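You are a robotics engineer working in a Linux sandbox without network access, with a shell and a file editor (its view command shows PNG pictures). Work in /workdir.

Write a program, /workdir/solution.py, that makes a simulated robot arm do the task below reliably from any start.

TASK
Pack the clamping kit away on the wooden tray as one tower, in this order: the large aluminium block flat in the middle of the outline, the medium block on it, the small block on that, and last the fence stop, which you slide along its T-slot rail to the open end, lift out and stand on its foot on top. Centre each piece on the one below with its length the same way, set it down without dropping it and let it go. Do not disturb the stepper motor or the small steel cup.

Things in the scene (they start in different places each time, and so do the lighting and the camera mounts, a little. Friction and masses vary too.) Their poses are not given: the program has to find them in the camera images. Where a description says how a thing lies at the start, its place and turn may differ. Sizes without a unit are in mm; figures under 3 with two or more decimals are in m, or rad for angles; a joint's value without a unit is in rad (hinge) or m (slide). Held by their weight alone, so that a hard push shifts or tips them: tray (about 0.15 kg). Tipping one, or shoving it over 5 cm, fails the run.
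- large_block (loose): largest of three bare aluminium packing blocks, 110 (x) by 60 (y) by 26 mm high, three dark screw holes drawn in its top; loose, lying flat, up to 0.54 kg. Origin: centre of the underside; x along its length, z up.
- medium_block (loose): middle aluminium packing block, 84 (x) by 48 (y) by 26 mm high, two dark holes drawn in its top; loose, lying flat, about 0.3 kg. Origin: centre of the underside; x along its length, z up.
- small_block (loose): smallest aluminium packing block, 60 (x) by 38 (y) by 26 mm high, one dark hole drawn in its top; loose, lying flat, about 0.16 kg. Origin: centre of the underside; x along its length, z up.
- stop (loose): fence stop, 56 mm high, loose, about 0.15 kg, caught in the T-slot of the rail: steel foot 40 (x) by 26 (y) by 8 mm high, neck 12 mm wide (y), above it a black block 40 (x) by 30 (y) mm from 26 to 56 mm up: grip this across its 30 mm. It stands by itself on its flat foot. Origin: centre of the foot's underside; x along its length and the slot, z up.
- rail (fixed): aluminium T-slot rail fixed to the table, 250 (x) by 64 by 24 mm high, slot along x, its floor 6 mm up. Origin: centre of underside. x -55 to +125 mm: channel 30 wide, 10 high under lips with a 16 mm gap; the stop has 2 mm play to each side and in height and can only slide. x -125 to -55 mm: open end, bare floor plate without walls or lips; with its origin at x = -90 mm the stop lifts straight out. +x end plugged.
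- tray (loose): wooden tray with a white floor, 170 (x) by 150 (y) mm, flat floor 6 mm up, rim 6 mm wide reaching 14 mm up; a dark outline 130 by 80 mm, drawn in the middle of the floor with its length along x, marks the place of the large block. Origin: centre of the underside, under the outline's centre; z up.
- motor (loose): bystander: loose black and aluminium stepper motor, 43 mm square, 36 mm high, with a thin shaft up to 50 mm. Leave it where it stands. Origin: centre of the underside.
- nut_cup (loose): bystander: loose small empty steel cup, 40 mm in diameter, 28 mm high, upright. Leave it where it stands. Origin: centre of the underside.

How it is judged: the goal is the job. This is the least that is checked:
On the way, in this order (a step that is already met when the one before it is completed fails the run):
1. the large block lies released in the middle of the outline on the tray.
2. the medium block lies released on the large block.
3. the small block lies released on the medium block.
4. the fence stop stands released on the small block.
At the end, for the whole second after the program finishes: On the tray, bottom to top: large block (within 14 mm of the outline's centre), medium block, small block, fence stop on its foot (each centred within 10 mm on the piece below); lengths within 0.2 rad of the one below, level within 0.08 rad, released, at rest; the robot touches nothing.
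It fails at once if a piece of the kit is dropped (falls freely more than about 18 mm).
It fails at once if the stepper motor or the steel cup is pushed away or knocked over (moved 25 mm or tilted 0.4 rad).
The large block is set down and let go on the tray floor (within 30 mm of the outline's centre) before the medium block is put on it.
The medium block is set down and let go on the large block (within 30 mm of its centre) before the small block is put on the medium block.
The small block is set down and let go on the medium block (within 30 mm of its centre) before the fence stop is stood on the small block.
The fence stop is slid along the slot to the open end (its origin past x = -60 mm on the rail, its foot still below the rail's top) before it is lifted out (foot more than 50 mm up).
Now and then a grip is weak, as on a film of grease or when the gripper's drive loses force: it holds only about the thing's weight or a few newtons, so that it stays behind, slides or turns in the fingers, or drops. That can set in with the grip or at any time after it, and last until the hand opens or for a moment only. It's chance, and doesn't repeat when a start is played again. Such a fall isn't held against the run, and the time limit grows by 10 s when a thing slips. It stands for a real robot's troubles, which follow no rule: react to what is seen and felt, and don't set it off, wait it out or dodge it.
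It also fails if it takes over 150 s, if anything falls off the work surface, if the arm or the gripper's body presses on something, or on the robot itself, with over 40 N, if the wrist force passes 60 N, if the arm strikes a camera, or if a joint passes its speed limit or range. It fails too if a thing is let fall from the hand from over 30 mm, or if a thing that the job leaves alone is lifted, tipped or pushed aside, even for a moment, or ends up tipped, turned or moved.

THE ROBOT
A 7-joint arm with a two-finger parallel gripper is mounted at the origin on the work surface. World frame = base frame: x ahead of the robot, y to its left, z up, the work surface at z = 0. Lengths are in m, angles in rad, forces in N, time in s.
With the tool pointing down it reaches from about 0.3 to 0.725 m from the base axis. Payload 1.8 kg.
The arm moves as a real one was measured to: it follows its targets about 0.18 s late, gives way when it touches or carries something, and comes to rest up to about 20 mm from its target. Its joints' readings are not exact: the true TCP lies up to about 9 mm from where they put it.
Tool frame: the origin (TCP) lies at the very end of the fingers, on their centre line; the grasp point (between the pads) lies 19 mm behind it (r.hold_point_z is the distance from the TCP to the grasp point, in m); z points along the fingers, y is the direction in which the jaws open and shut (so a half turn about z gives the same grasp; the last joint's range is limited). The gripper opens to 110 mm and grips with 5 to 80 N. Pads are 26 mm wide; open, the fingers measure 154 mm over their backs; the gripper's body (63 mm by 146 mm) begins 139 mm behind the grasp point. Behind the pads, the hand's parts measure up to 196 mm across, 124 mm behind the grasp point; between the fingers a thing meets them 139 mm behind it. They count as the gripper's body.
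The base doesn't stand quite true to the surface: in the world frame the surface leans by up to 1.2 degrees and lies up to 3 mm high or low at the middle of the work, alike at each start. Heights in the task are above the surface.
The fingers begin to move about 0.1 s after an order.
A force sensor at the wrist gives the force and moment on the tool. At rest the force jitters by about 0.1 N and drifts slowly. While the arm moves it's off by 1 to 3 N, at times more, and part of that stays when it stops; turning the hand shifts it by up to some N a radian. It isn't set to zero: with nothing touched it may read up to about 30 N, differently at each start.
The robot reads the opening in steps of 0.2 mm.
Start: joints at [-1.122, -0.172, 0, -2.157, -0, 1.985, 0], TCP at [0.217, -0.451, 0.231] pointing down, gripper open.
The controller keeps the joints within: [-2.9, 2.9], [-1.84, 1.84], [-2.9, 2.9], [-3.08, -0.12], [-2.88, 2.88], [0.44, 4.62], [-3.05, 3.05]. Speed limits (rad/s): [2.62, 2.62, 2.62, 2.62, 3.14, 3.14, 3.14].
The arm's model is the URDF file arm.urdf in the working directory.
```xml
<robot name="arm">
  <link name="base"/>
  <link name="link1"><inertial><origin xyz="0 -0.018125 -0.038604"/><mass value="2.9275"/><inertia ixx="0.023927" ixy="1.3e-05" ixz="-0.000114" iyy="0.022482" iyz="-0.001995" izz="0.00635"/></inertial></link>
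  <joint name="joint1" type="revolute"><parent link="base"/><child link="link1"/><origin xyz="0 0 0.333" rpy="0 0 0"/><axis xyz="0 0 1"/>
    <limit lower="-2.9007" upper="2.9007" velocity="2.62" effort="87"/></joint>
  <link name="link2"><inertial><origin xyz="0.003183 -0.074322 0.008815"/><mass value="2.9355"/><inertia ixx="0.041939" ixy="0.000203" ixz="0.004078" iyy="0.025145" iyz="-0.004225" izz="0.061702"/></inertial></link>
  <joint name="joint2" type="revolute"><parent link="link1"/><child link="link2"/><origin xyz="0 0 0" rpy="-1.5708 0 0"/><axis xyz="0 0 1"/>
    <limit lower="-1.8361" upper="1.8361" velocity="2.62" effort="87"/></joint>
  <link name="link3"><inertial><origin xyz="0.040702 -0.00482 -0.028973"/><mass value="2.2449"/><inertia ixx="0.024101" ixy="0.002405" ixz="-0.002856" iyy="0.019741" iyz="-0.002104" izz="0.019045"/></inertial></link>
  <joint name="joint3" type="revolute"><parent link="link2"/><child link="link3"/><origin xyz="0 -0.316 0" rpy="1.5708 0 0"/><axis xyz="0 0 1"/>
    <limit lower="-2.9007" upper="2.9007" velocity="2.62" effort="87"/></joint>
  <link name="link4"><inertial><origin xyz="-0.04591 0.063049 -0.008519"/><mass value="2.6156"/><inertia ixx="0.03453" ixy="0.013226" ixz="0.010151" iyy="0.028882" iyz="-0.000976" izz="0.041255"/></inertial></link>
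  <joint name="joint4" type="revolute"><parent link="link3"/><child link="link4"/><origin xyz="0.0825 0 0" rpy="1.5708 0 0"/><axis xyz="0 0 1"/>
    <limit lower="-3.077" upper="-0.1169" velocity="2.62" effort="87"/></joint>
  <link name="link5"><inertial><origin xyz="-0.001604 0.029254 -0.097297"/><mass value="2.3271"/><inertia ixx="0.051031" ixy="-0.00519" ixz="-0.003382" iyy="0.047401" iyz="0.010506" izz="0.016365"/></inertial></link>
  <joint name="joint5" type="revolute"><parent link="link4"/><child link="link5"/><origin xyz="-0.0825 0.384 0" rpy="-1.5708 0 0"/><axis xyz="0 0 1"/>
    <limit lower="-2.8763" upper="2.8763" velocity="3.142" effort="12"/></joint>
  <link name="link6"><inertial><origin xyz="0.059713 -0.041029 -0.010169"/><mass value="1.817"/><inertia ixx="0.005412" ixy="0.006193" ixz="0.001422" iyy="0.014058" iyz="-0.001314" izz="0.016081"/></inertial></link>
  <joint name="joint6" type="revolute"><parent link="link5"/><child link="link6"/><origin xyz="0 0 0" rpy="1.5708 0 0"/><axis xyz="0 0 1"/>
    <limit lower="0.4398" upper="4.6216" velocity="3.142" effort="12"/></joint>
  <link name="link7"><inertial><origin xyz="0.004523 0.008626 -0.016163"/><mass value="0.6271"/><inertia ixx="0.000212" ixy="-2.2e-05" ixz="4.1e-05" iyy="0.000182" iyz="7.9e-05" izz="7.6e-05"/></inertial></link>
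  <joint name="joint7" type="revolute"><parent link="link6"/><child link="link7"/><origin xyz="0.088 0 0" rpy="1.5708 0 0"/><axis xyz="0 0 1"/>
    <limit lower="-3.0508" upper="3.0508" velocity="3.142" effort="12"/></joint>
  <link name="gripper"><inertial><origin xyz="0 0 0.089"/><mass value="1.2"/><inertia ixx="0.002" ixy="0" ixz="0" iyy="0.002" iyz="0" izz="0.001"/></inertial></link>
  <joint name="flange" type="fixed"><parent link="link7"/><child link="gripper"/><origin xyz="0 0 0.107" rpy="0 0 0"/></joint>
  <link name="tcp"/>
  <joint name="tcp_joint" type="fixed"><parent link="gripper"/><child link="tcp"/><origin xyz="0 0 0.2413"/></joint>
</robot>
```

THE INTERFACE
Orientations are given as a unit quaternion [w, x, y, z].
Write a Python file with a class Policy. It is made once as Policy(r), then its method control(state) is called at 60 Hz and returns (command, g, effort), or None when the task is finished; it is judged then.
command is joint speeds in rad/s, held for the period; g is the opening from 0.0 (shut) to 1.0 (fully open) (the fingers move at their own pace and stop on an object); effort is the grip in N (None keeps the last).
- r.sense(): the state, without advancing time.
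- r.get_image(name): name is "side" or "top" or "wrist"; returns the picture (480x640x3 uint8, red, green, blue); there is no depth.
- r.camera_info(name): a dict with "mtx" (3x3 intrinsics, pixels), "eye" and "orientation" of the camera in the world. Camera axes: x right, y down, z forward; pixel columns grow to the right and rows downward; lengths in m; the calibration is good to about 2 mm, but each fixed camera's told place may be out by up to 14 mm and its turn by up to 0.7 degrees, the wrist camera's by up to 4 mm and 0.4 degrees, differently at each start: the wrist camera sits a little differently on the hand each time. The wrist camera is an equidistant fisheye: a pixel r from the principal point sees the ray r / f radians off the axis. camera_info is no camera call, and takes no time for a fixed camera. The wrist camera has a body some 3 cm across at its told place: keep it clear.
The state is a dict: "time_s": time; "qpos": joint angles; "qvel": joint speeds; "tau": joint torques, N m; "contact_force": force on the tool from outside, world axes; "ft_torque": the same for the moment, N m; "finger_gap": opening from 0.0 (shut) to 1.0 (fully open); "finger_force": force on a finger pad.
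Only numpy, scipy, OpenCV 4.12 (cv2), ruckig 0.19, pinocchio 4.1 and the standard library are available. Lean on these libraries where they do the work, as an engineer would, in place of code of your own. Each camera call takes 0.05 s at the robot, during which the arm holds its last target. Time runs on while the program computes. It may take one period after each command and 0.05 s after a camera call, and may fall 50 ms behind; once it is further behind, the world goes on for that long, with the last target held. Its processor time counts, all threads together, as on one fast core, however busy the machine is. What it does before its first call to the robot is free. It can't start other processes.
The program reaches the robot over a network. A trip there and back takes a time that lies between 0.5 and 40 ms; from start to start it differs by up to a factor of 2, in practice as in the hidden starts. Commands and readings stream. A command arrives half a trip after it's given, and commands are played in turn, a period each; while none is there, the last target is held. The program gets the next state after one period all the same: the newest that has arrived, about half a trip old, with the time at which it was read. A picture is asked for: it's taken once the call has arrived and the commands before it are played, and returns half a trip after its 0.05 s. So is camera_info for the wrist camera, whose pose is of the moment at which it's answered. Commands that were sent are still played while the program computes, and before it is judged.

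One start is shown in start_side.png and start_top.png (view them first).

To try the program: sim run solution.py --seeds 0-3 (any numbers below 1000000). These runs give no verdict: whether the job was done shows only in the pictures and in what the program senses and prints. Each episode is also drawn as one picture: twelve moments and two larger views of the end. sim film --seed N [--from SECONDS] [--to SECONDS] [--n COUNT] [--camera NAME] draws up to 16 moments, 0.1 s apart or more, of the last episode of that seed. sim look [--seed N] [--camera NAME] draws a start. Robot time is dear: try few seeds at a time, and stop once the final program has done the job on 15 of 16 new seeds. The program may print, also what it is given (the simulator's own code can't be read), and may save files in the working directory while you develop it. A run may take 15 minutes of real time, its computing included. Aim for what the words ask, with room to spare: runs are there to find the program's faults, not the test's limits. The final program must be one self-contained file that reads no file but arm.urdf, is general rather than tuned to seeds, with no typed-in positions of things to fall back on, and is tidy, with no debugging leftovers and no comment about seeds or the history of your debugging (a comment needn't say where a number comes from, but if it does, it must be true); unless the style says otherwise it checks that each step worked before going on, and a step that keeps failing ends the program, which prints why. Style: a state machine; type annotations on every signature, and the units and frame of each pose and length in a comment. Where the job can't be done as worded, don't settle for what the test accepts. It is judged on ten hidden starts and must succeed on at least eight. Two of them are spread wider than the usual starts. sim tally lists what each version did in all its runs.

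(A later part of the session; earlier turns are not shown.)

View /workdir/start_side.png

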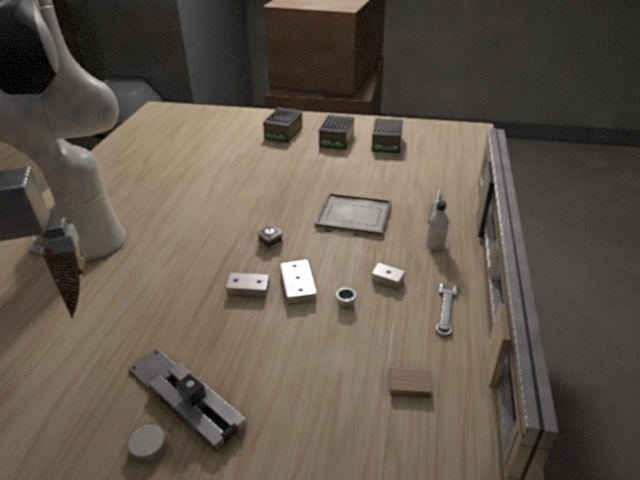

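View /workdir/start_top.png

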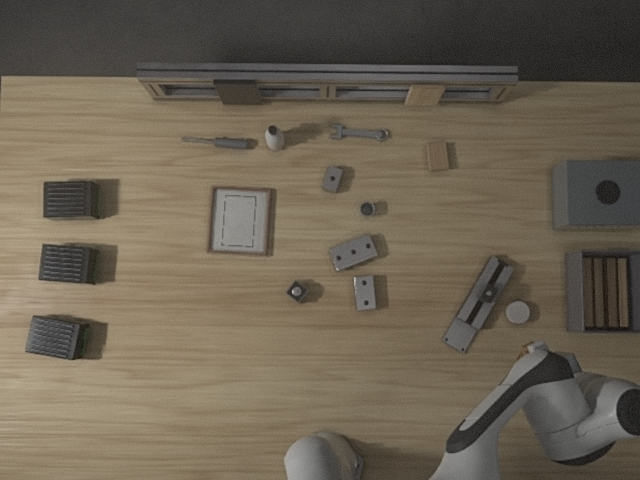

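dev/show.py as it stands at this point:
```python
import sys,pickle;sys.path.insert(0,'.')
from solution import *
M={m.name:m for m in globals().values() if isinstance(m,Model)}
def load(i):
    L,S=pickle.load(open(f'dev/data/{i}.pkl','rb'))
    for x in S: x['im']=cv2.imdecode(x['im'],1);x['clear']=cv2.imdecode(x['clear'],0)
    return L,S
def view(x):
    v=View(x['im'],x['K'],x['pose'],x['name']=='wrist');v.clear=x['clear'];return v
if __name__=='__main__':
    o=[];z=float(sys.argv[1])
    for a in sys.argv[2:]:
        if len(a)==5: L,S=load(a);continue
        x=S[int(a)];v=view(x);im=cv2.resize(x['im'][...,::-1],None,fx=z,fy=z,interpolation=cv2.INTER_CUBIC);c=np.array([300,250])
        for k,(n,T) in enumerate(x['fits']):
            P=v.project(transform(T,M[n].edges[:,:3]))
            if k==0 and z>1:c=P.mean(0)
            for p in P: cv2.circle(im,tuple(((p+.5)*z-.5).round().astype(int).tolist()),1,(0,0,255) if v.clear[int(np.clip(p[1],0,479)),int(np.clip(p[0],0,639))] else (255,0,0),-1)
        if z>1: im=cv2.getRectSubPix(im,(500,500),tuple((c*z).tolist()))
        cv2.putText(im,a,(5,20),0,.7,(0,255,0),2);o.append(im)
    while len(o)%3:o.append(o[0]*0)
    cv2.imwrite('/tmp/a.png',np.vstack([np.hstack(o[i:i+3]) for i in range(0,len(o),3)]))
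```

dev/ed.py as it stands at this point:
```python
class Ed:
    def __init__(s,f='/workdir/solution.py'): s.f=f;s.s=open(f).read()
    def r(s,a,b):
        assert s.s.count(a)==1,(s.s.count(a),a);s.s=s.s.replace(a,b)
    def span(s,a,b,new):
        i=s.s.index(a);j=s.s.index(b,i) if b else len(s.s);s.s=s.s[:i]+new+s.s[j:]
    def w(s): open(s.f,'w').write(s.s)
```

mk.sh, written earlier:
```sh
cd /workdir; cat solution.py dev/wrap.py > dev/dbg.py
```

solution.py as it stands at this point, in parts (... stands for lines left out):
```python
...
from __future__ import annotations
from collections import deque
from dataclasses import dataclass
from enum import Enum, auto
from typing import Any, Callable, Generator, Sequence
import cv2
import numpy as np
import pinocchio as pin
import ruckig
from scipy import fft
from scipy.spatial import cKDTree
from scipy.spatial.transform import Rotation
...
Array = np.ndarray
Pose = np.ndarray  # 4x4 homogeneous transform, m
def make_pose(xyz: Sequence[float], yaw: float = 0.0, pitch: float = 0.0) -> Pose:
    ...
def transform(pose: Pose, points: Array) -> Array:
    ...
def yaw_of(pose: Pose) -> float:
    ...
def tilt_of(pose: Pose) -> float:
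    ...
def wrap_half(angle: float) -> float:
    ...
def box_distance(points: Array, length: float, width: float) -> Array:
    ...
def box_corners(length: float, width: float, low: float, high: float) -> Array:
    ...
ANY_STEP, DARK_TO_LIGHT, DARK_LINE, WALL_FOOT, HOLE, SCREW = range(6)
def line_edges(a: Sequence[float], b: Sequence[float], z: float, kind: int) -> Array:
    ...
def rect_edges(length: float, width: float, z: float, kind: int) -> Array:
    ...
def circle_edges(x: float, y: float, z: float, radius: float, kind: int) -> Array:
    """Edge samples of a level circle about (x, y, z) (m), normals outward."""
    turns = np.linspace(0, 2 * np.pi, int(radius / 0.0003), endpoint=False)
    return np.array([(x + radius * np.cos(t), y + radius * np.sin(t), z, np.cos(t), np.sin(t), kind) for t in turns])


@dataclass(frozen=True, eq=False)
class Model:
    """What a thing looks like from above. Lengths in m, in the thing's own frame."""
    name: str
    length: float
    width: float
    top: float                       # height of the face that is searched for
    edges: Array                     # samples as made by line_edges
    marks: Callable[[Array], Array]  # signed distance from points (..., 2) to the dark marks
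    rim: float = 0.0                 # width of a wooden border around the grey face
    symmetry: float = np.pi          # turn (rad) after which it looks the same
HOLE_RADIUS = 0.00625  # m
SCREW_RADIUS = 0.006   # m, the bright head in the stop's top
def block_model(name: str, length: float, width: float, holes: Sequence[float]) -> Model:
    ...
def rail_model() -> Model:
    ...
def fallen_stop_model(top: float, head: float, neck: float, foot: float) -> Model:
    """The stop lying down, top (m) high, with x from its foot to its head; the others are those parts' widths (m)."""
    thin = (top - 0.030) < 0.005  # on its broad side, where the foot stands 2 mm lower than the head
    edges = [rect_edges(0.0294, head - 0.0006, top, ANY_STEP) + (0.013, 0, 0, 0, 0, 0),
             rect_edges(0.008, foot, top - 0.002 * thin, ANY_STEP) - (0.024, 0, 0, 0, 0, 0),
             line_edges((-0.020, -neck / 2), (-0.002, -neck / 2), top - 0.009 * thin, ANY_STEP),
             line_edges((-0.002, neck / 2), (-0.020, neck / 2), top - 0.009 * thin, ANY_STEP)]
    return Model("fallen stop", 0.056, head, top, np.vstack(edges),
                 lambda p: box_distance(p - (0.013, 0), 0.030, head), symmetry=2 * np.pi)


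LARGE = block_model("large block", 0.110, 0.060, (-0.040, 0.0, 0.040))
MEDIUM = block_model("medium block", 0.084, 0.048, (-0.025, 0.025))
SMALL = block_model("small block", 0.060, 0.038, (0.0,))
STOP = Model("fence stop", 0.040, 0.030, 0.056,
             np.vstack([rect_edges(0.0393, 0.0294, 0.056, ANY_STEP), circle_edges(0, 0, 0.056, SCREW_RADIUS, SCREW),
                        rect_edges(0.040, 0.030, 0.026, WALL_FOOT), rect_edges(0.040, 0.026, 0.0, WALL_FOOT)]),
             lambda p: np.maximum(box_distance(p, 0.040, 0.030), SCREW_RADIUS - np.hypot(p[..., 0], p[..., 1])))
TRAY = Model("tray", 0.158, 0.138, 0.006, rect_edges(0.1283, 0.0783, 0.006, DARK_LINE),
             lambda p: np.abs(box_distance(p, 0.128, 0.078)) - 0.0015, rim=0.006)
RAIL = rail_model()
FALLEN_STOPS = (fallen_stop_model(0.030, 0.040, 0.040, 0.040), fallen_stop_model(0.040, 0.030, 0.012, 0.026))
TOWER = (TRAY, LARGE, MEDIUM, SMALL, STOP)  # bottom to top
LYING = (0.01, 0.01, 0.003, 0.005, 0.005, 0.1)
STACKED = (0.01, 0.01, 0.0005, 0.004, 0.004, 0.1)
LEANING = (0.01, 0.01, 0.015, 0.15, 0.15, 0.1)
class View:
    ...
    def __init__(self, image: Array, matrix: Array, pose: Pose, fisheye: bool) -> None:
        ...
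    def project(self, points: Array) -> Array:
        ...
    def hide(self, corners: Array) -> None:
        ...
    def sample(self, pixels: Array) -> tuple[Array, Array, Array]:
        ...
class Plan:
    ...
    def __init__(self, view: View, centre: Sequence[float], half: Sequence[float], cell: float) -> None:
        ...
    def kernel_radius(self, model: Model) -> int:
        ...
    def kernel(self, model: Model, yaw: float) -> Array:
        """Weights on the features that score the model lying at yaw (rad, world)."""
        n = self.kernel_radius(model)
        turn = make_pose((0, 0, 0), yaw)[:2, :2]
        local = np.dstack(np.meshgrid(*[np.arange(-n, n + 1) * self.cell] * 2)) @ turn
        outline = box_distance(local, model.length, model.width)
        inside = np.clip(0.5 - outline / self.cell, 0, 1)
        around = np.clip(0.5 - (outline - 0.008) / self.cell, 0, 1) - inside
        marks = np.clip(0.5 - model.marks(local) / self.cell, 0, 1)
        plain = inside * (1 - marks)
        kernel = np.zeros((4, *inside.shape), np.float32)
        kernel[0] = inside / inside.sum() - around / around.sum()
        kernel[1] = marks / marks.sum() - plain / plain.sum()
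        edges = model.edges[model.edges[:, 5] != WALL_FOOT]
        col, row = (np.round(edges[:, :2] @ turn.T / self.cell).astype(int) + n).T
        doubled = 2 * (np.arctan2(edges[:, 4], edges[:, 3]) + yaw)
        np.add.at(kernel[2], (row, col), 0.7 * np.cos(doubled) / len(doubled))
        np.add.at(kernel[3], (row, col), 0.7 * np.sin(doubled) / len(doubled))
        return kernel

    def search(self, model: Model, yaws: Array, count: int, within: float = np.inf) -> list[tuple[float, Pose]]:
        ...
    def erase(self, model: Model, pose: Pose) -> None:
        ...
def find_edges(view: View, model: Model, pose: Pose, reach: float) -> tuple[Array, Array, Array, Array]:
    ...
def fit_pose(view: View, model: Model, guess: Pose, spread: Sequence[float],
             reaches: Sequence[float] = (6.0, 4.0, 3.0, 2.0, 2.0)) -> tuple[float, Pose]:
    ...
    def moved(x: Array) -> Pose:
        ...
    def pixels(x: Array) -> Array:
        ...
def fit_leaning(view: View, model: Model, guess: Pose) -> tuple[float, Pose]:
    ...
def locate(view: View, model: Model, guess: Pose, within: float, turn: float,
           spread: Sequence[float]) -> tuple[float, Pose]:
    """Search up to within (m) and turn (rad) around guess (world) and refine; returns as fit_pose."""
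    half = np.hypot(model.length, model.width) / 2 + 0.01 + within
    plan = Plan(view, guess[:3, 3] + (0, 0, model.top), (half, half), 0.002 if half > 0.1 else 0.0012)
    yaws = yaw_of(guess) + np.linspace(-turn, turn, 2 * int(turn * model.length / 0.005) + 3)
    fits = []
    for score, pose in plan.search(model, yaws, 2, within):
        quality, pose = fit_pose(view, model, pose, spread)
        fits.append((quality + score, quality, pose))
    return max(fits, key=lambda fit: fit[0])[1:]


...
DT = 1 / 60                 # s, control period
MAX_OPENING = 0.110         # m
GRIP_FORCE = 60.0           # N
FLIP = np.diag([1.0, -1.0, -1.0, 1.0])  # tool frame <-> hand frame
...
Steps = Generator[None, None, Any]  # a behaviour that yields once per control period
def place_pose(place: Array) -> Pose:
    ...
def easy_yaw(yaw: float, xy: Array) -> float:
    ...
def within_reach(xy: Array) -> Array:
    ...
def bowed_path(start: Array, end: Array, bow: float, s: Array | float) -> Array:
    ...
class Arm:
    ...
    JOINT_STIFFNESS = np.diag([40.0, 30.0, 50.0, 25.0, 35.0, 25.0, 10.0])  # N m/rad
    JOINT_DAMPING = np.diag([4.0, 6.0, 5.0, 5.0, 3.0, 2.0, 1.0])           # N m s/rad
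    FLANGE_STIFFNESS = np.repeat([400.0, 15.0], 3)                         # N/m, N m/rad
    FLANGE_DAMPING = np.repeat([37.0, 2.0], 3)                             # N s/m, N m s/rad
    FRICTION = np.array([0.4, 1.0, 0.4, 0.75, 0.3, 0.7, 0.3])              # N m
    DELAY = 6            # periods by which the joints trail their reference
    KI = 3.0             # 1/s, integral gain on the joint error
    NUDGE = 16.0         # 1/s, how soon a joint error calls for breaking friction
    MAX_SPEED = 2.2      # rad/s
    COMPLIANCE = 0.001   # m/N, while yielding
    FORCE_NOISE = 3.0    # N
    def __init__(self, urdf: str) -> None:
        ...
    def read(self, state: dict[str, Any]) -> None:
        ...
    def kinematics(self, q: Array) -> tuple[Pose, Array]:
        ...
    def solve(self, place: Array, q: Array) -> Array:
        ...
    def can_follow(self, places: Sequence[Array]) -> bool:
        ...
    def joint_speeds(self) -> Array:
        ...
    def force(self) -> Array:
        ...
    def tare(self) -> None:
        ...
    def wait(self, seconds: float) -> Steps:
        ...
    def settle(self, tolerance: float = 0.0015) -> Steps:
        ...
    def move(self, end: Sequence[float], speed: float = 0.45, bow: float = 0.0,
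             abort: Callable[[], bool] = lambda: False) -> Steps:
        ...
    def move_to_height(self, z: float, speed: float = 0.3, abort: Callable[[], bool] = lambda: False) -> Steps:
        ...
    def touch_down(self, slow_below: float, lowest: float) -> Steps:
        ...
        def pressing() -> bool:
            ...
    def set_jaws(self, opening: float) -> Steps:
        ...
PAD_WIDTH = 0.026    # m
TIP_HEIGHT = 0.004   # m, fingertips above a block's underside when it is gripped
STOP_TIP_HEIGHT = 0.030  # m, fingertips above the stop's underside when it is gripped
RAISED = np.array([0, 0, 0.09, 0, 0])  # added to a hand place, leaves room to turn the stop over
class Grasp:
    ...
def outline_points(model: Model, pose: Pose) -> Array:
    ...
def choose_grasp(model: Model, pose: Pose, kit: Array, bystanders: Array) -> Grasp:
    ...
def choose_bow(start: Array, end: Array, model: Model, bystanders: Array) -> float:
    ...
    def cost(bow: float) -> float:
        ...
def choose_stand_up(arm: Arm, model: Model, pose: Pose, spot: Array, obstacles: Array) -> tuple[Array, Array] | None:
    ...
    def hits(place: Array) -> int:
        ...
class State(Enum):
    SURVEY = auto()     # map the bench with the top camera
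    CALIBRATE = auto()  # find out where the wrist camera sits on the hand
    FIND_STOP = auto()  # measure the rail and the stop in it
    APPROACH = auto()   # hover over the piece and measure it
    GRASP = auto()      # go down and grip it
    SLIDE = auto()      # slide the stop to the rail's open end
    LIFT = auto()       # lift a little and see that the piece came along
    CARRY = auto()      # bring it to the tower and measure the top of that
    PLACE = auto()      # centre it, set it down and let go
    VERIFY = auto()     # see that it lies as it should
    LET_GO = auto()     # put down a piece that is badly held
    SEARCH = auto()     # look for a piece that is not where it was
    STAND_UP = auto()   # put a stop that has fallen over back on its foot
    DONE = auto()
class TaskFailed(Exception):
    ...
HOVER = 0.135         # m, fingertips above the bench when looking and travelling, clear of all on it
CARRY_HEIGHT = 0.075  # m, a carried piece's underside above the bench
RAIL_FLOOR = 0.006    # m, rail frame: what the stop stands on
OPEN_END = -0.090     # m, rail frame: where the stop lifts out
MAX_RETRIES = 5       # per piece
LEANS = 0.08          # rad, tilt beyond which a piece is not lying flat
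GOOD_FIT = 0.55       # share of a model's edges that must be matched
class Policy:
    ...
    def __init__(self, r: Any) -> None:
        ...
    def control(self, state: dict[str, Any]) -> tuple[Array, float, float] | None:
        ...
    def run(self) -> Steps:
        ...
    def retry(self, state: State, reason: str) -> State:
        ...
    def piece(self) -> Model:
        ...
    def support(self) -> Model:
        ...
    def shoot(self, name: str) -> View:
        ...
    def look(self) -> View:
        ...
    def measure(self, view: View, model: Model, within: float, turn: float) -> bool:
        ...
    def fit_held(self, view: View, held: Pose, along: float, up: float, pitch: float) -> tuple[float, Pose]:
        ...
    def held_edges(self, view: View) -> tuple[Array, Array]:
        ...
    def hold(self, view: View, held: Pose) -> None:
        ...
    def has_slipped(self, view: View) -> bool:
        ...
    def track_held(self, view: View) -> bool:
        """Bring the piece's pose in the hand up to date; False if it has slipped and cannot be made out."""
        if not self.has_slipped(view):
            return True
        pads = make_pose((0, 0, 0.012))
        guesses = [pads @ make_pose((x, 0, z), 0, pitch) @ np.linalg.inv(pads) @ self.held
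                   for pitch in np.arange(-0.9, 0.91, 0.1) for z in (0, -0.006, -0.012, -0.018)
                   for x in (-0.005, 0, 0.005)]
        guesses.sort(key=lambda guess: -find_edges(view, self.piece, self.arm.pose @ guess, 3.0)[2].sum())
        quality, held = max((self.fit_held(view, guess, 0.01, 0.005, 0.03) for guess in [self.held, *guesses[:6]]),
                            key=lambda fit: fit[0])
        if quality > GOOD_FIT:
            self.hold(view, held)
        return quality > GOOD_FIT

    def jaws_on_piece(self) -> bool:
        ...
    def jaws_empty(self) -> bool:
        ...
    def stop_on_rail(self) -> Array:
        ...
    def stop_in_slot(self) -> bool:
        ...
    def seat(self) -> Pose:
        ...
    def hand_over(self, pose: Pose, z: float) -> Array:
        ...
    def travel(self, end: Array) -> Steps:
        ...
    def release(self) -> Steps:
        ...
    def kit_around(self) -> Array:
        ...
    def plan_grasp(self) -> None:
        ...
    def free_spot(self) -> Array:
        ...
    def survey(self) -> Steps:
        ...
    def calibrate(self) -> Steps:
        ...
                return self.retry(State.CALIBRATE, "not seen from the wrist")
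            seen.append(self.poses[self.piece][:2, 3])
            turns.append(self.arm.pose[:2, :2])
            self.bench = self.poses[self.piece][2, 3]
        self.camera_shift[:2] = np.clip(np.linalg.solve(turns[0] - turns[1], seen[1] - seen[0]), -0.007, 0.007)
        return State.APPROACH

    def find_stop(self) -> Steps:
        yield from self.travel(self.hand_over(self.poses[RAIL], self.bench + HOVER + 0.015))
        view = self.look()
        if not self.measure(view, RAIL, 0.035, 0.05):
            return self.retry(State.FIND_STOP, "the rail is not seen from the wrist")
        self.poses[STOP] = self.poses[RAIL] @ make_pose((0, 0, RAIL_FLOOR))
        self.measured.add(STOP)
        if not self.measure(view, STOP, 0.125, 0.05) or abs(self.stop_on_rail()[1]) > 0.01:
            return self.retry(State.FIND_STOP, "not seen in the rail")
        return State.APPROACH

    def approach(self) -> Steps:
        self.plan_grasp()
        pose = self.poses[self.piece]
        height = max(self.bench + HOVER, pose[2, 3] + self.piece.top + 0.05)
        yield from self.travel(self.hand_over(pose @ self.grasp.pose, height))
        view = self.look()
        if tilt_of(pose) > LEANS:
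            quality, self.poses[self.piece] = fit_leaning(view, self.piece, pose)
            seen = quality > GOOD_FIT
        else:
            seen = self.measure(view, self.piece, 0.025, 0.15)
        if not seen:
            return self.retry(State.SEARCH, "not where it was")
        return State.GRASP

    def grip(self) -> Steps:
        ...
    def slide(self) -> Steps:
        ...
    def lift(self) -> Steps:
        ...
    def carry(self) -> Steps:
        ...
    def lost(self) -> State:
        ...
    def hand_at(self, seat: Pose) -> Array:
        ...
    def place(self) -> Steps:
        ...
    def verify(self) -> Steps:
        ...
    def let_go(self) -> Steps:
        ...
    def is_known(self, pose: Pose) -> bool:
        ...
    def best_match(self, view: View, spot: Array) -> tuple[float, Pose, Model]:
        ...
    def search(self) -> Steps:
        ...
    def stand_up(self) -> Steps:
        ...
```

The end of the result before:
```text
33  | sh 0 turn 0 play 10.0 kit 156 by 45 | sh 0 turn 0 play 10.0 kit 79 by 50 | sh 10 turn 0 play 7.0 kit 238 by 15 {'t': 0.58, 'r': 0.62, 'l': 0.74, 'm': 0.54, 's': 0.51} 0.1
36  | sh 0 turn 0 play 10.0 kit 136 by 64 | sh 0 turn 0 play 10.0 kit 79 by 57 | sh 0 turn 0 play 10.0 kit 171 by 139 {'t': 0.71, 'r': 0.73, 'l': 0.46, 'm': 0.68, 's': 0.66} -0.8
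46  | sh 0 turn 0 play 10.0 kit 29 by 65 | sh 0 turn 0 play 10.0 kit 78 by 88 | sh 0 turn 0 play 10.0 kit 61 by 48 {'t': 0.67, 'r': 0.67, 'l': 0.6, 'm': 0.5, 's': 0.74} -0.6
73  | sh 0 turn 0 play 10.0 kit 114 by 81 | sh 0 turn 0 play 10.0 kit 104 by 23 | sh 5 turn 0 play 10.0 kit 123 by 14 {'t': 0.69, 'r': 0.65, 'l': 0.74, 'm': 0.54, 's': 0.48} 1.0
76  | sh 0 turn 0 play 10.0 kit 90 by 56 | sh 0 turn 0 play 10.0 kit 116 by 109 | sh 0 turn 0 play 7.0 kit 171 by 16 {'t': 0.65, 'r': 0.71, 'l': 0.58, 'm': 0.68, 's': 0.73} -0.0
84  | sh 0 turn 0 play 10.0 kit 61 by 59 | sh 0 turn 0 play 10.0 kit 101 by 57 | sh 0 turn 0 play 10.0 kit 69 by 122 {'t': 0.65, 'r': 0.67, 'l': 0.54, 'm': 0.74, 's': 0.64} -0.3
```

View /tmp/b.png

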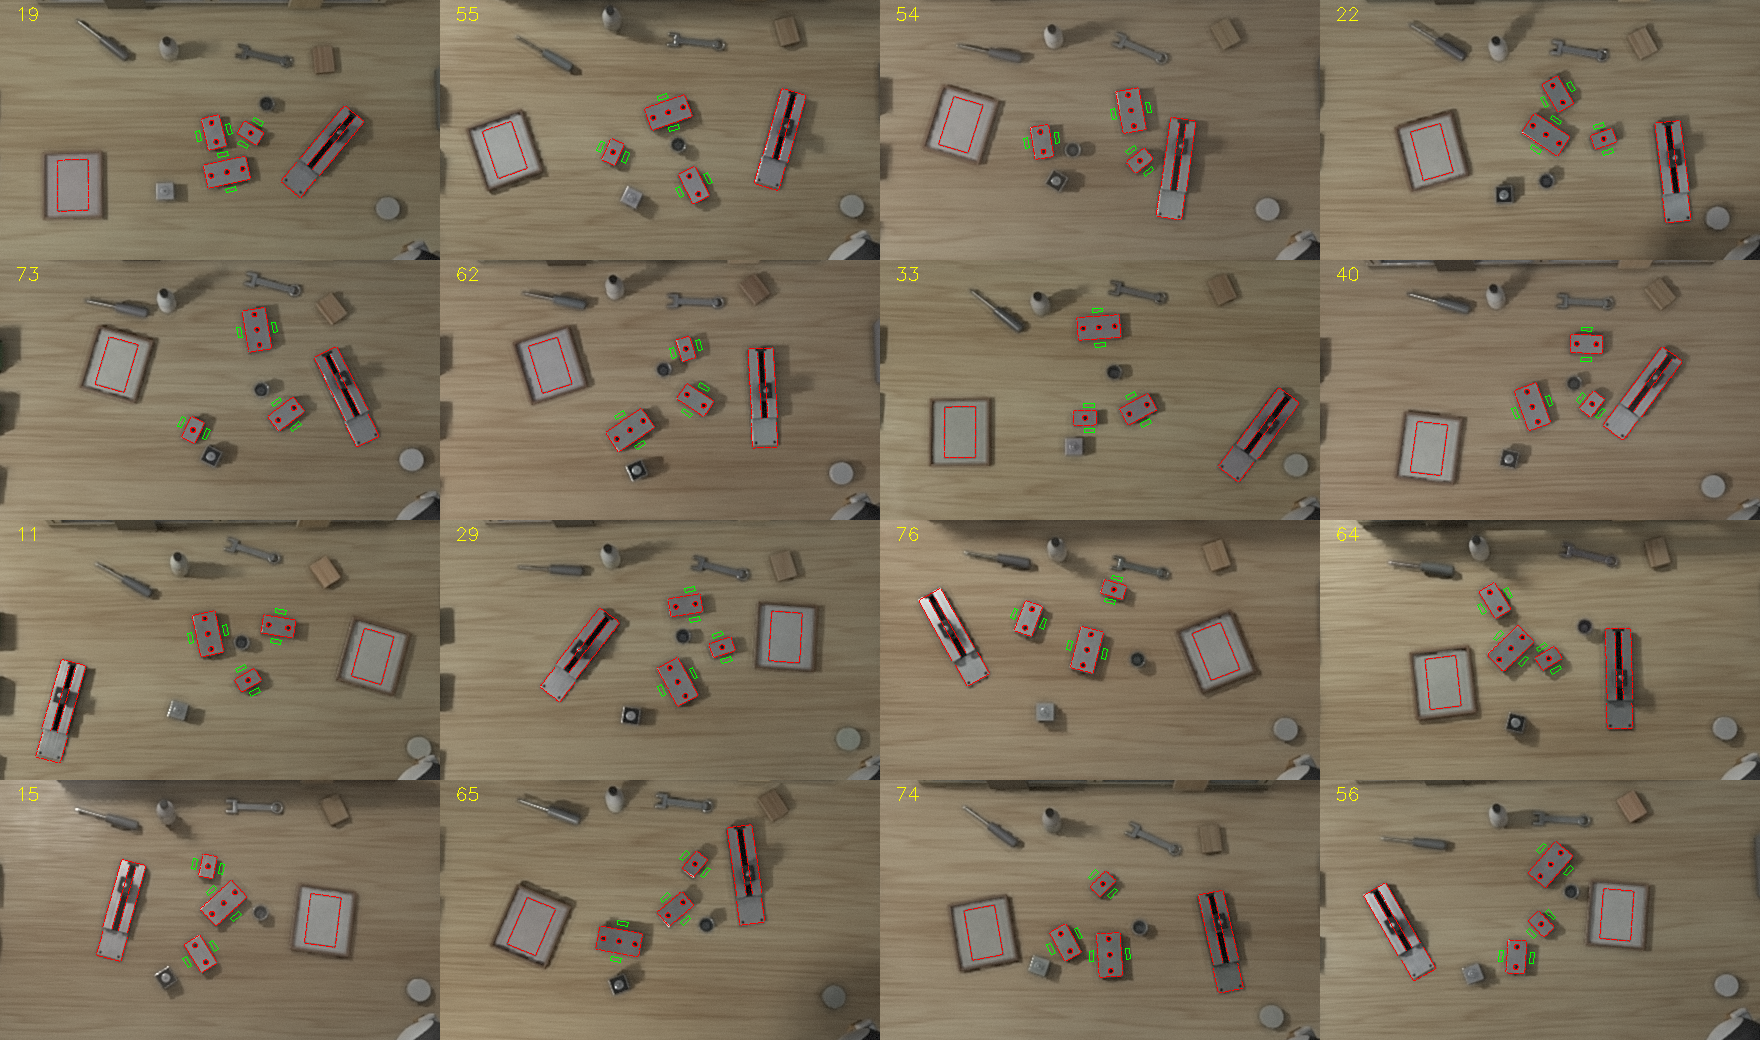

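```bash
cd /workdir; sh dev/mk.sh; sim run dev/dbg.py --seeds 19,55,73,76,36 | grep -v drawn | tee /tmp/o.txt
cat > dev/by.py <<'E'
import sys;sys.path.insert(0,'dev');sys.path.insert(0,'.')
from show import *
o=[]
for id in sys.argv[1:]:
    L,S=load(id);T=[x['im'][...,::-1] for x in S if x['name']=='top'];g=[cv2.GaussianBlur(t,(0,0),.7).astype('f4').mean(2) for t in T]
    r=[T[0]]+[cv2.cvtColor((128+3*(x*np.median(g[0]/x)-g[0])).clip(0,255).astype('u1'),8) for x in g[-2:]]
    o.append(np.hstack([x[100:370,110:550] for x in r]))
cv2.imwrite('/tmp/b.png',np.vstack(o))
E
ids=$(grep -oP 'id \K\d+' /tmp/o.txt); python3 dev/by.py $ids; for i in $ids; do grep -E " q0\.[0-6]|slip.* 0\.[0-8]. of|pad [0-4]" dev/data/$i.txt | cut -c1-110; done
```

View /tmp/b.png

```text
seed 19: ran (56.18 s, 1.93 s of it while the program computed)
  peaks (forces smoothed over 0.04 s; joint_speed as a share of its limit): {'wrist_N': 7.04, 'joint_speed': 0.57}
  printed:
    id 62308
    large block is on the tray, 3.6 mm and 0.003 rad off
    medium block is on the large block, 1.3 mm and 0.003 rad off
    small block is on the medium block, 0.4 mm and 0.002 rad off
    t=51.8 fence stop: not seen in the rail; going on with FIND_STOP
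    t=52.4 fence stop: not seen in the rail; going on with FIND_STOP
    t=52.8 fence stop: not seen in the rail; going on with FIND_STOP
    t=53.2 fence stop: not seen in the rail; going on with FIND_STOP
    t=53.5 fence stop: not seen in the rail; going on with FIND_STOP
    t=53.8 Giving up in FIND_STOP: fence stop: not seen in the rail, after 5 retries
seed 55: ran (69.21 s, 1.54 s of it while the program computed)
  peaks (forces smoothed over 0.04 s; joint_speed as a share of its limit): {'wrist_N': 8.59, 'joint_speed': 0.48}
  printed:
    id 34777
    large block is on the tray, 2.6 mm and 0.005 rad off
    medium block is on the large block, 1.2 mm and 0.003 rad off
    small block is on the medium block, 0.6 mm and 0.011 rad off
    fence stop is on the small block, 1.5 mm and 0.068 rad off
    The tower stands.
seed 73: ran (68.26 s, 2.31 s of it while the program computed)
  peaks (forces smoothed over 0.04 s; joint_speed as a share of its limit): {'wrist_N': 7.37, 'joint_speed': 0.54}
  printed:
    id 23864
    large block is on the tray, 3.7 mm and 0.005 rad off
    medium block is on the large block, 1.2 mm and 0.006 rad off
    small block is on the medium block, 0.6 mm and 0.017 rad off
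    fence stop is on the small block, 1.3 mm and 0.023 rad off
    The tower stands.
seed 76: ran (67.47 s, 1.52 s of it while the program computed)
  peaks (forces smoothed over 0.04 s; joint_speed as a share of its limit): {'wrist_N': 7.47, 'joint_speed': 0.47}
  printed:
    id 63544
    large block is on the tray, 3.2 mm and 0.007 rad off
    medium block is on the large block, 0.9 mm and 0.015 rad off
    small block is on the medium block, 1.0 mm and 0.019 rad off
    fence stop is on the small block, 1.5 mm and 0.001 rad off
    The tower stands.
seed 36: ran (53.63 s, 1.5 s of it while the program computed)
  peaks (forces smoothed over 0.04 s; joint_speed as a share of its limit): {'wrist_N': 7.46, 'joint_speed': 0.56}
  printed:
    id 54350
    large block is on the tray, 2.4 mm and 0.000 rad off
    medium block is on the large block, 1.1 mm and 0.001 rad off
    small block is on the medium block, 0.8 mm and 0.002 rad off
    t=49.8 fence stop: not seen in the rail; going on with FIND_STOP
    t=50.4 fence stop: not seen in the rail; going on with FIND_STOP
    t=50.7 fence stop: not seen in the rail; going on with FIND_STOP
    t=51.0 fence stop: not seen in the rail; going on with FIND_STOP
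    t=51.3 fence stop: not seen in the rail; going on with FIND_STOP
    t=51.6 Giving up in FIND_STOP: fence stop: not seen in the rail, after 5 retries
5 run
 51.84   #24 fence stop False q0.27 [ 0.5295 -0.2924  0.0106] [-0.    -0.004 -0.712] d [0. 0. 0.]
 52.42   #25 fence stop False q0.33 [ 0.529  -0.2922  0.0104] [ 0.001 -0.003 -0.711] d [0. 0. 0.]
 52.77   #26 fence stop False q0.36 [ 0.5295 -0.2925  0.0103] [ 0.001 -0.003 -0.711] d [0. 0. 0.]
 53.18   #27 fence stop False q0.31 [ 0.5295 -0.2925  0.0103] [ 0.001 -0.003 -0.711] d [0. 0. 0.]
 53.52   #28 fence stop False q0.28 [ 0.5296 -0.2926  0.0103] [ 0.001 -0.002 -0.711] d [0. 0. 0.]
 53.83   #29 fence stop False q0.27 [ 0.5296 -0.2925  0.0102] [ 0.001 -0.003 -0.711] d [0. 0. 0.]
 44.78   #21 slip False 0.89 of 16.6 gap 35.5 pad 59.8
 49.79   #24 fence stop False q0.55 [0.6078 0.3754 0.0103] [ 0.001 -0.008 -0.198] d [0. 0. 0.]
 50.69   #26 fence stop False q0.63 [0.6078 0.3755 0.0104] [ 0.001 -0.004 -0.198] d [0. 0. 0.]
 51.33   #28 fence stop False q0.65 [0.6078 0.3755 0.0106] [ 0.    -0.004 -0.199] d [0. 0. 0.]
 51.63   #29 fence stop False q0.68 [0.6078 0.3755 0.0106] [ 0.001 -0.004 -0.199] d [0. 0. 0.]
Traceback (most recent call last):
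  File "/workdir/dev/by.py", line 8, in <module>
    cv2.imwrite('/tmp/b.png',np.vstack(o))
                             ~~~~~~~~~^^^
ValueError: all the input array dimensions except for the concatenation axis must match exactly, but along dimension 1, the array at index 0 has size 880 and the array at index 1 has size 1320
```

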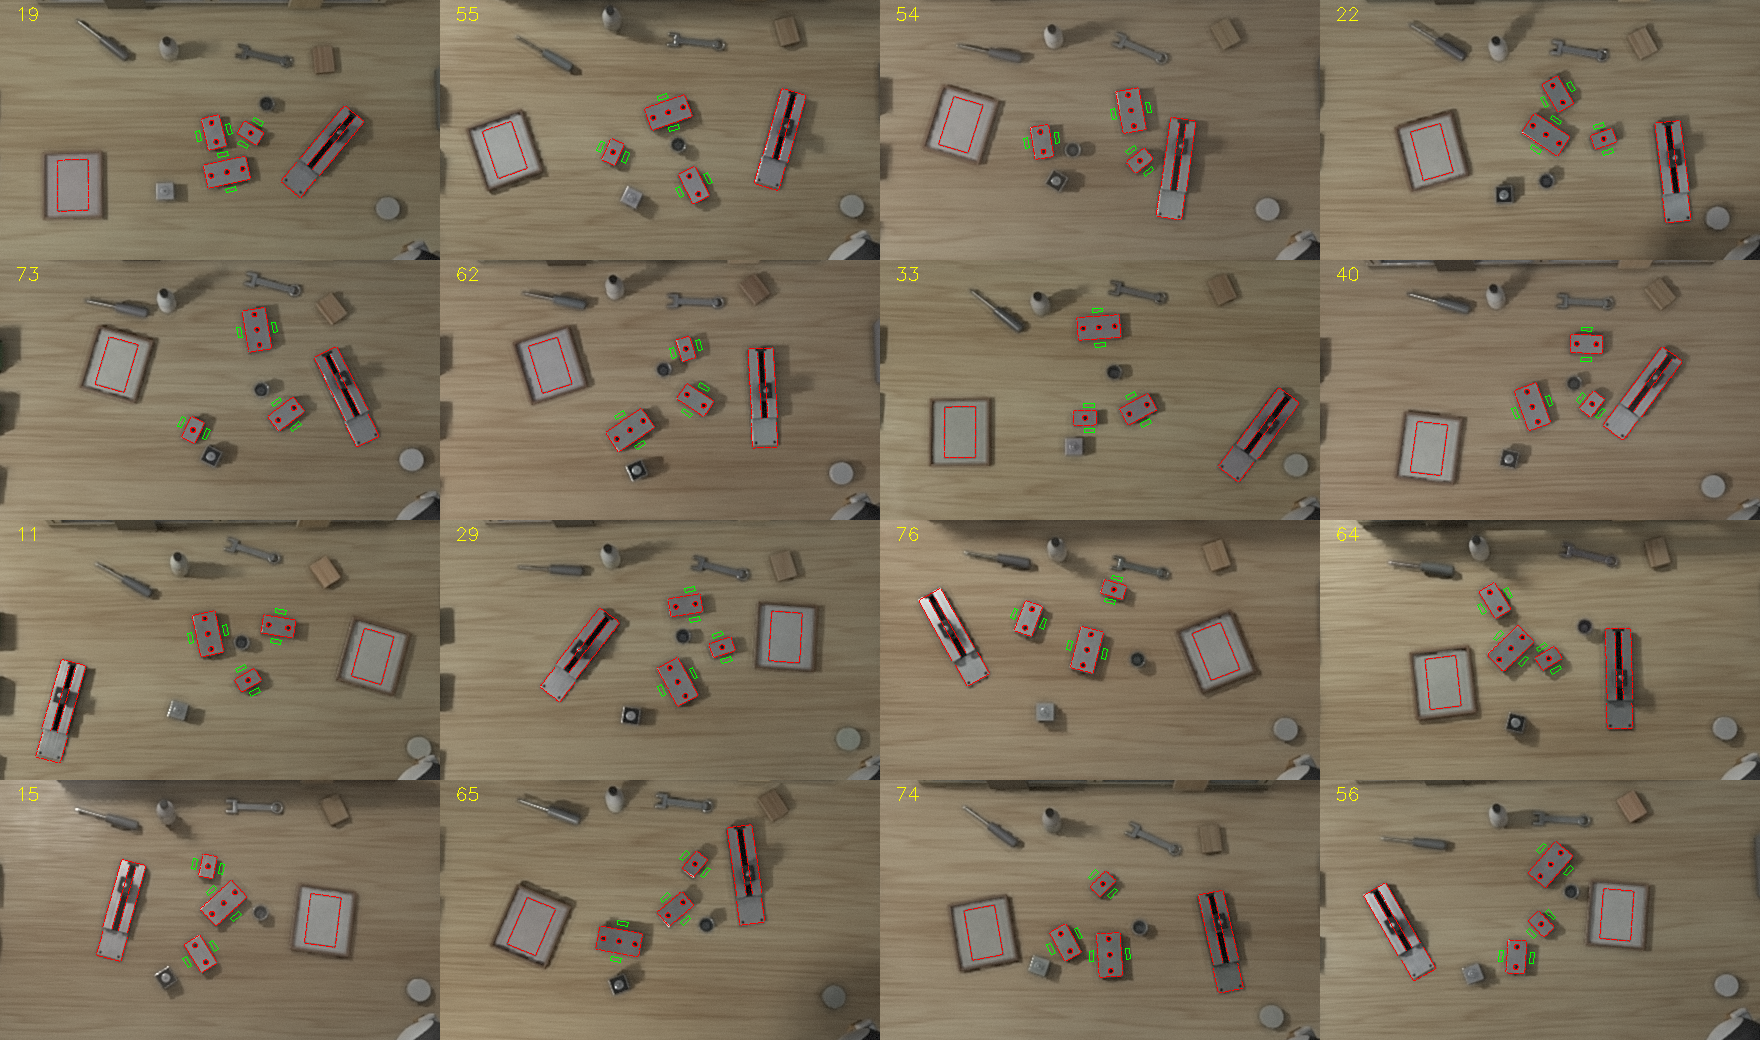

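```bash
cd /workdir; python3 dev/by.py 34777 23864 63544; tail -12 dev/data/34777.txt | cut -c1-130; python3 dev/show.py 3 62308 24 54350 24 34777 28 31 32 33
python3 - <<'E'
import sys,time;sys.path.insert(0,'dev');sys.path.insert(0,'.')
from show import *
np.set_printoptions(precision=3,suppress=True,linewidth=200)
for id in('62308','54350'):
  L,S=load(id);x=S[24];v=view(x);R=x['fits'][0][1];g=R@make_pose((0,0,.006))
  for sc,T in Plan(v,g[:3,3]+(0,0,.056),(.16,.16),.002).search(STOP,np.array([yaw_of(R)]),8,.125):
    q,T2=fit_pose(v,STOP,T,STACKED);print(id,'%.2f %.2f'%(sc,q),(np.linalg.inv(R)@T2)[:3,3])
E
```

View /tmp/a.png

View /tmp/b.png

```text
 56.36 SLIDE fence stop bench 0.0055 
 58.26   #29 slip False 0.96 of 15.6 gap 27.6 pad 59.9
 58.26 LIFT fence stop bench 0.0055 
 59.00   #30 slip False 0.95 of 15.6 gap 27.6 pad 59.9
 59.00 CARRY fence stop bench 0.0055 
 62.94   #31 slip False 0.96 of 15.6 gap 27.6 pad 59.9
 62.94   #31 small block True q0.86 [0.5107 0.3952 0.0651] [-0.    -0.    -2.808] d [0.6 0.7 0.4]
 62.94 PLACE fence stop bench 0.0055 
 63.99   #32 slip False 0.93 of 15.6 gap 27.6 pad 59.9
 66.61 VERIFY fence stop bench 0.0055 
 67.19   #33 fence stop True q0.77 [0.5121 0.3955 0.0888] [-0.     0.001  0.266] d [2.5 0.1 0.1]
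 67.19 DONE fence stop bench 0.0055 
62308 0.73 0.34 [ 0.1   -0.015  0.006]
62308 0.69 0.30 [0.1   0.013 0.006]
62308 0.65 0.99 [ 0.052 -0.     0.006]
62308 0.64 0.29 [ 0.013 -0.015  0.006]
62308 0.63 0.34 [0.013 0.012 0.006]
62308 0.63 0.34 [ 0.027 -0.015  0.006]
62308 0.60 0.31 [-0.009  0.012  0.006]
62308 0.59 0.40 [0.027 0.012 0.006]
54350 0.74 0.49 [ 0.1   -0.016  0.005]
54350 0.67 0.37 [0.1   0.012 0.005]
54350 0.65 0.93 [ 0.001 -0.     0.006]
54350 0.62 0.43 [ 0.039 -0.015  0.006]
54350 0.59 0.48 [ 0.049 -0.016  0.006]
54350 0.56 0.27 [-0.073 -0.016  0.007]
54350 0.56 0.29 [-0.026 -0.015  0.006]
54350 0.56 0.42 [ 0.075 -0.016  0.006]
```

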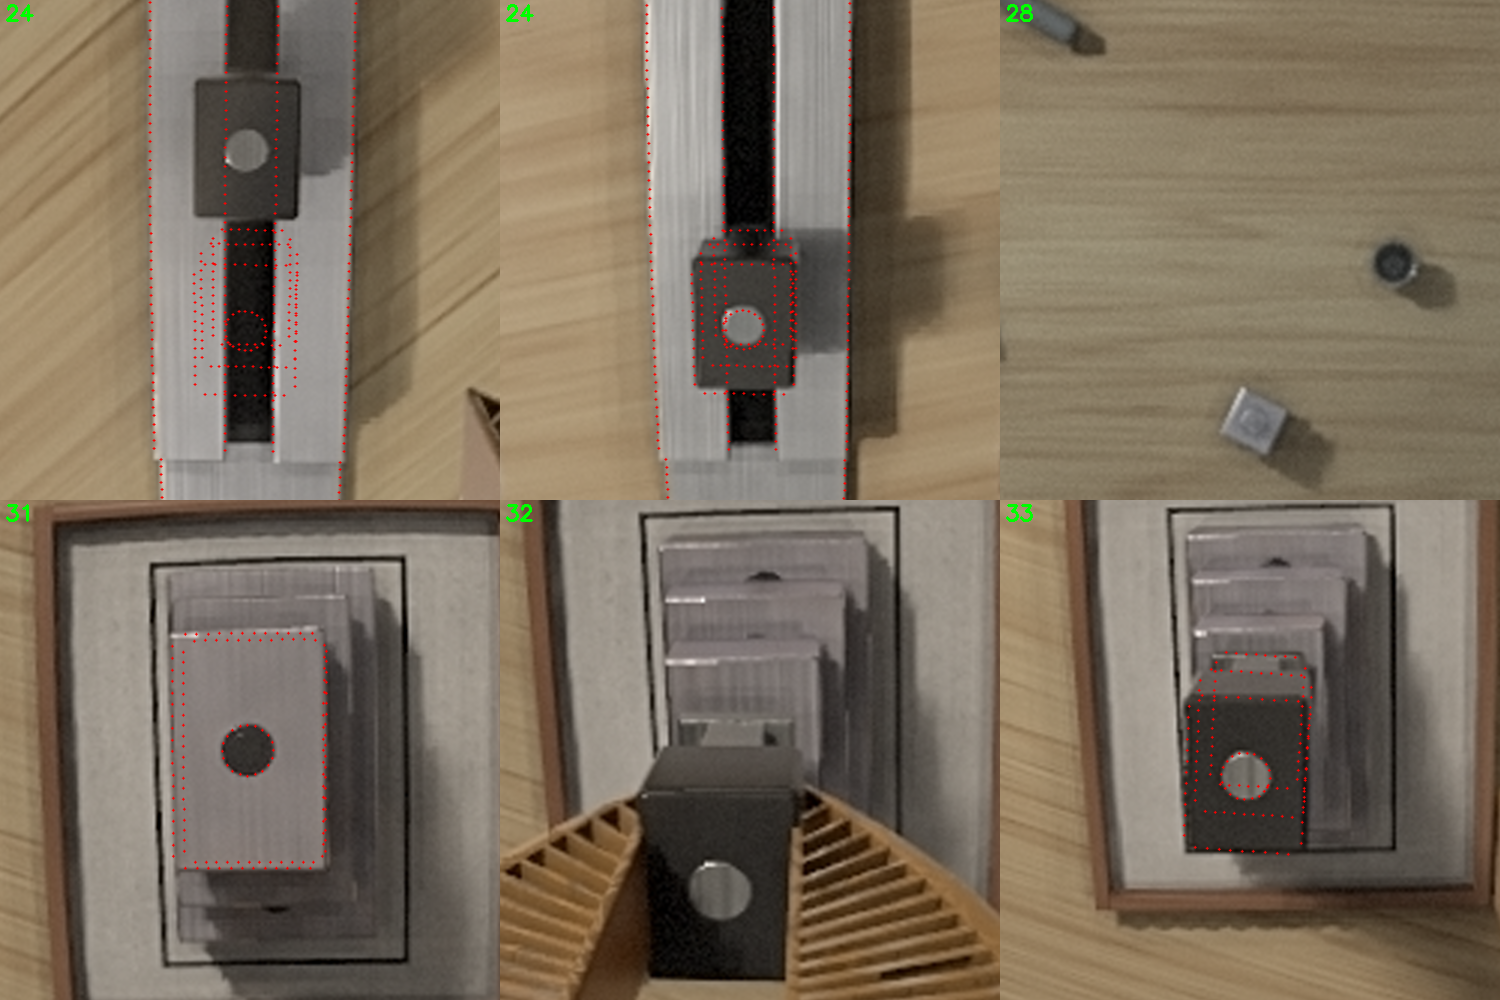

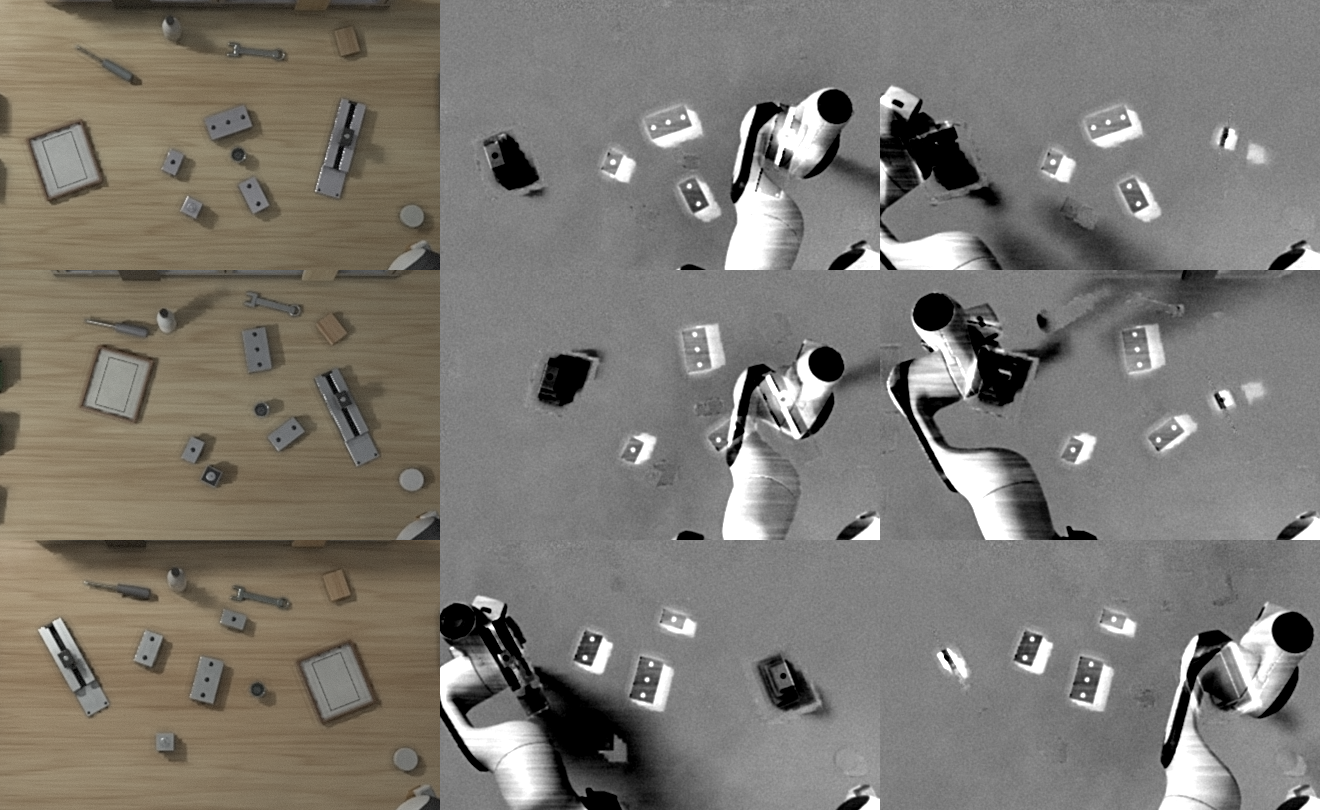

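```bash
cd /workdir; python3 - <<'E'
import sys;sys.path.insert(0,'dev')
from ed import Ed
e=Ed()
e.span("    fits = []\n    for score, pose in plan.search(model, yaws, 2","\n\n# ------","""    starts = [guess] + [pose for _, pose in plan.search(model, yaws, 3, within)]
    return max((fit_pose(view, model, start, spread) for start in starts), key=lambda fit: fit[0])


def likeliest(view: View, model: Model, guesses: Sequence[Pose], count: int) -> list[int]:
    \"\"\"Indices of the count guesses (world) that have the most edges near the model's.\"\"\"
    return list(np.argsort([-find_edges(view, model, guess, 3.0)[2].sum() for guess in guesses])[:count])
""")
e.r("""        guesses.sort(key=lambda guess: -find_edges(view, self.piece, self.arm.pose @ guess, 3.0)[2].sum())
        quality, held = max((self.fit_held(view, guess, 0.01, 0.005, 0.03) for guess in [self.held, *guesses[:6]]),
                            key=lambda fit: fit[0])
""","""        starts = [self.held] + [guesses[i] for i in likeliest(view, self.piece, self.arm.pose @ np.array(guesses), 6)]
        quality, held = max((self.fit_held(view, start, 0.01, 0.005, 0.03) for start in starts), key=lambda fit: fit[0])
""")
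e.span("    def find_stop","    def approach",'''    def find_stop(self) -> Steps:
        aside = make_pose((-0.03 * (self.retries % 3), 0, 0))  # a second try looks from elsewhere
        yield from self.travel(self.hand_over(self.poses[RAIL] @ aside, self.bench + HOVER + 0.015))
        view = self.look()
        if not self.measure(view, RAIL, 0.035, 0.05):
            return self.retry(State.FIND_STOP, "the rail is not seen from the wrist")
        guesses = [self.poses[RAIL] @ make_pose((x, 0, RAIL_FLOOR)) for x in np.arange(-0.12, 0.11, 0.002)]
        quality, pose = max((fit_pose(view, STOP, guesses[i], STACKED) for i in likeliest(view, STOP, guesses, 8)),
                            key=lambda fit: fit[0])
        if quality < GOOD_FIT:
            return self.retry(State.FIND_STOP, "not seen in the rail")
        self.poses[STOP] = pose
        self.measured.add(STOP)
        return State.APPROACH

''')
e.r("""        kernel[0] = inside / inside.sum() - around / around.sum()""","""        kernel[0] = model.grey_weight * (inside / inside.sum() - around / around.sum())""")
e.r("    symmetry: float = np.pi  ","    grey_weight: float = 1.0         # how much it counts that it stands out grey from wood\n    symmetry: float = np.pi  ")
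e.r("SCREW_RADIUS - np.hypot(p[..., 0], p[..., 1])))","SCREW_RADIUS - np.hypot(p[..., 0], p[..., 1])),\n             grey_weight=0.4)")
e.w()
E
cat > dev/reg.py <<'E'
import sys,glob,time;sys.path.insert(0,'dev');sys.path.insert(0,'.')
from show import *
np.set_printoptions(precision=2,suppress=True,linewidth=200);rng=np.random.default_rng(0);Q={}
for f in sorted(glob.glob('dev/data/[0-9]*.pkl')):
  id=f[-9:-4];L,S=load(id)
  if id in('48685','17480','27801'):continue
  for i,x in enumerate(S):
    if x['name']!='wrist' or not x['fits']:continue
    v=view(x)
    if x['state']=='FIND_STOP':
        R=x['fits'][0][1];G=[R@make_pose((a,0,.006)) for a in np.arange(-.12,.11,.002)];F=[fit_pose(v,STOP,G[k],STACKED) for k in likeliest(v,STOP,G,8)]
        q,T=max(F,key=lambda f:f[0]);print(id,i,'stop %.2f'%q,(np.linalg.inv(R)@T)[:3,3]*1e3,'first %.2f'%F[0][0],'other %.2f'%max([a for a,b in F if np.linalg.norm((b-T)[:3,3])>.004]+[0]))
    elif x['state'] in('VERIFY','CARRY','APPROACH'):
        n,T=x['fits'][-1];m=M[n]
        if x['state']=='CARRY' and m is TOWER[x['level']]:continue
        g=T@make_pose((*rng.uniform(-.008,.008,2),0),rng.uniform(-.06,.06));q,T2=locate(v,m,g,.04 if x['state']=='CARRY' else .025,.15,STACKED);d=np.linalg.inv(T)@T2
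        Q.setdefault((x['state'],n),[]).append(q)
        if np.linalg.norm(d[:3,3])>.0015 or abs(yaw_of(d))>.03 or q<.7: print('  DIFF',id,i,x['state'],n,'%.2f'%q,d[:3,3]*1e3,'%.3f'%yaw_of(d))
for k,v in Q.items():print(k,len(v),'%.2f %.2f'%(min(v),np.median(v)))
E
python3 dev/reg.py
```

```text
20269 24 stop 0.93 [-3.69  0.98  6.1 ] first 0.92 other 0.40
23864 24 stop 0.96 [41.49  0.22  6.11] first 0.95 other 0.46
34777 24 stop 0.98 [25.82  0.21  6.05] first 0.96 other 0.54
37954 24 stop 0.98 [54.59  0.47  6.07] first 0.98 other 0.50
38417 41 stop 0.89 [35.45  0.1   6.05] first 0.89 other 0.54
48038 24 stop 0.92 [0.79 0.13 6.04] first 0.92 other 0.49
51592 29 stop 0.94 [1.58 0.57 6.01] first 0.92 other 0.44
54350 24 stop 0.95 [ 1.59 -0.24  6.09] first 0.91 other 0.70
54350 25 stop 0.89 [ 1.18 -0.14  6.08] first 0.87 other 0.41
54350 26 stop 0.87 [ 1.32 -0.17  6.1 ] first 0.84 other 0.43
54350 27 stop 0.94 [ 1.3  -0.18  6.08] first 0.92 other 0.44
54350 28 stop 0.90 [ 1.38 -0.16  6.08] first 0.88 other 0.34
54350 29 stop 0.91 [ 1.36 -0.14  6.09] first 0.89 other 0.38
57772 24 stop 0.88 [20.13 -0.12  5.98] first 0.88 other 0.48
60149 24 stop 0.96 [57.43  0.24  6.13] first 0.95 other 0.48
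62308 24 stop 0.99 [52.5  -0.09  6.12] first 0.99 other 0.49
62308 25 stop 0.96 [52.7   0.03  6.13] first 0.96 other 0.51
62308 26 stop 0.99 [52.46  0.04  6.11] first 0.99 other 0.46
62308 27 stop 1.00 [52.44  0.1   6.11] first 0.96 other 0.52
62308 28 stop 0.95 [52.26  0.1   6.13] first 0.95 other 0.46
62308 29 stop 0.95 [52.31  0.08  6.09] first 0.94 other 0.54
63544 24 stop 0.98 [15.87  0.71  6.1 ] first 0.98 other 0.51
65091 24 stop 0.94 [ 7.76 -0.42  6.09] first 0.93 other 0.57
('APPROACH', 'large block') 14 0.89 0.95
('CARRY', 'tray') 13 1.00 1.00
('VERIFY', 'large block') 13 0.87 0.92
('APPROACH', 'medium block') 13 0.89 0.96
('CARRY', 'large block') 13 0.82 0.91
('VERIFY', 'medium block') 13 0.74 0.86
('APPROACH', 'small block') 16 0.82 0.91
('CARRY', 'medium block') 14 0.78 0.92
('VERIFY', 'small block') 14 0.75 0.91
('APPROACH', 'fence stop') 13 0.85 0.91
('CARRY', 'small block') 11 0.81 0.93
('VERIFY', 'fence stop') 11 0.75 0.91
```

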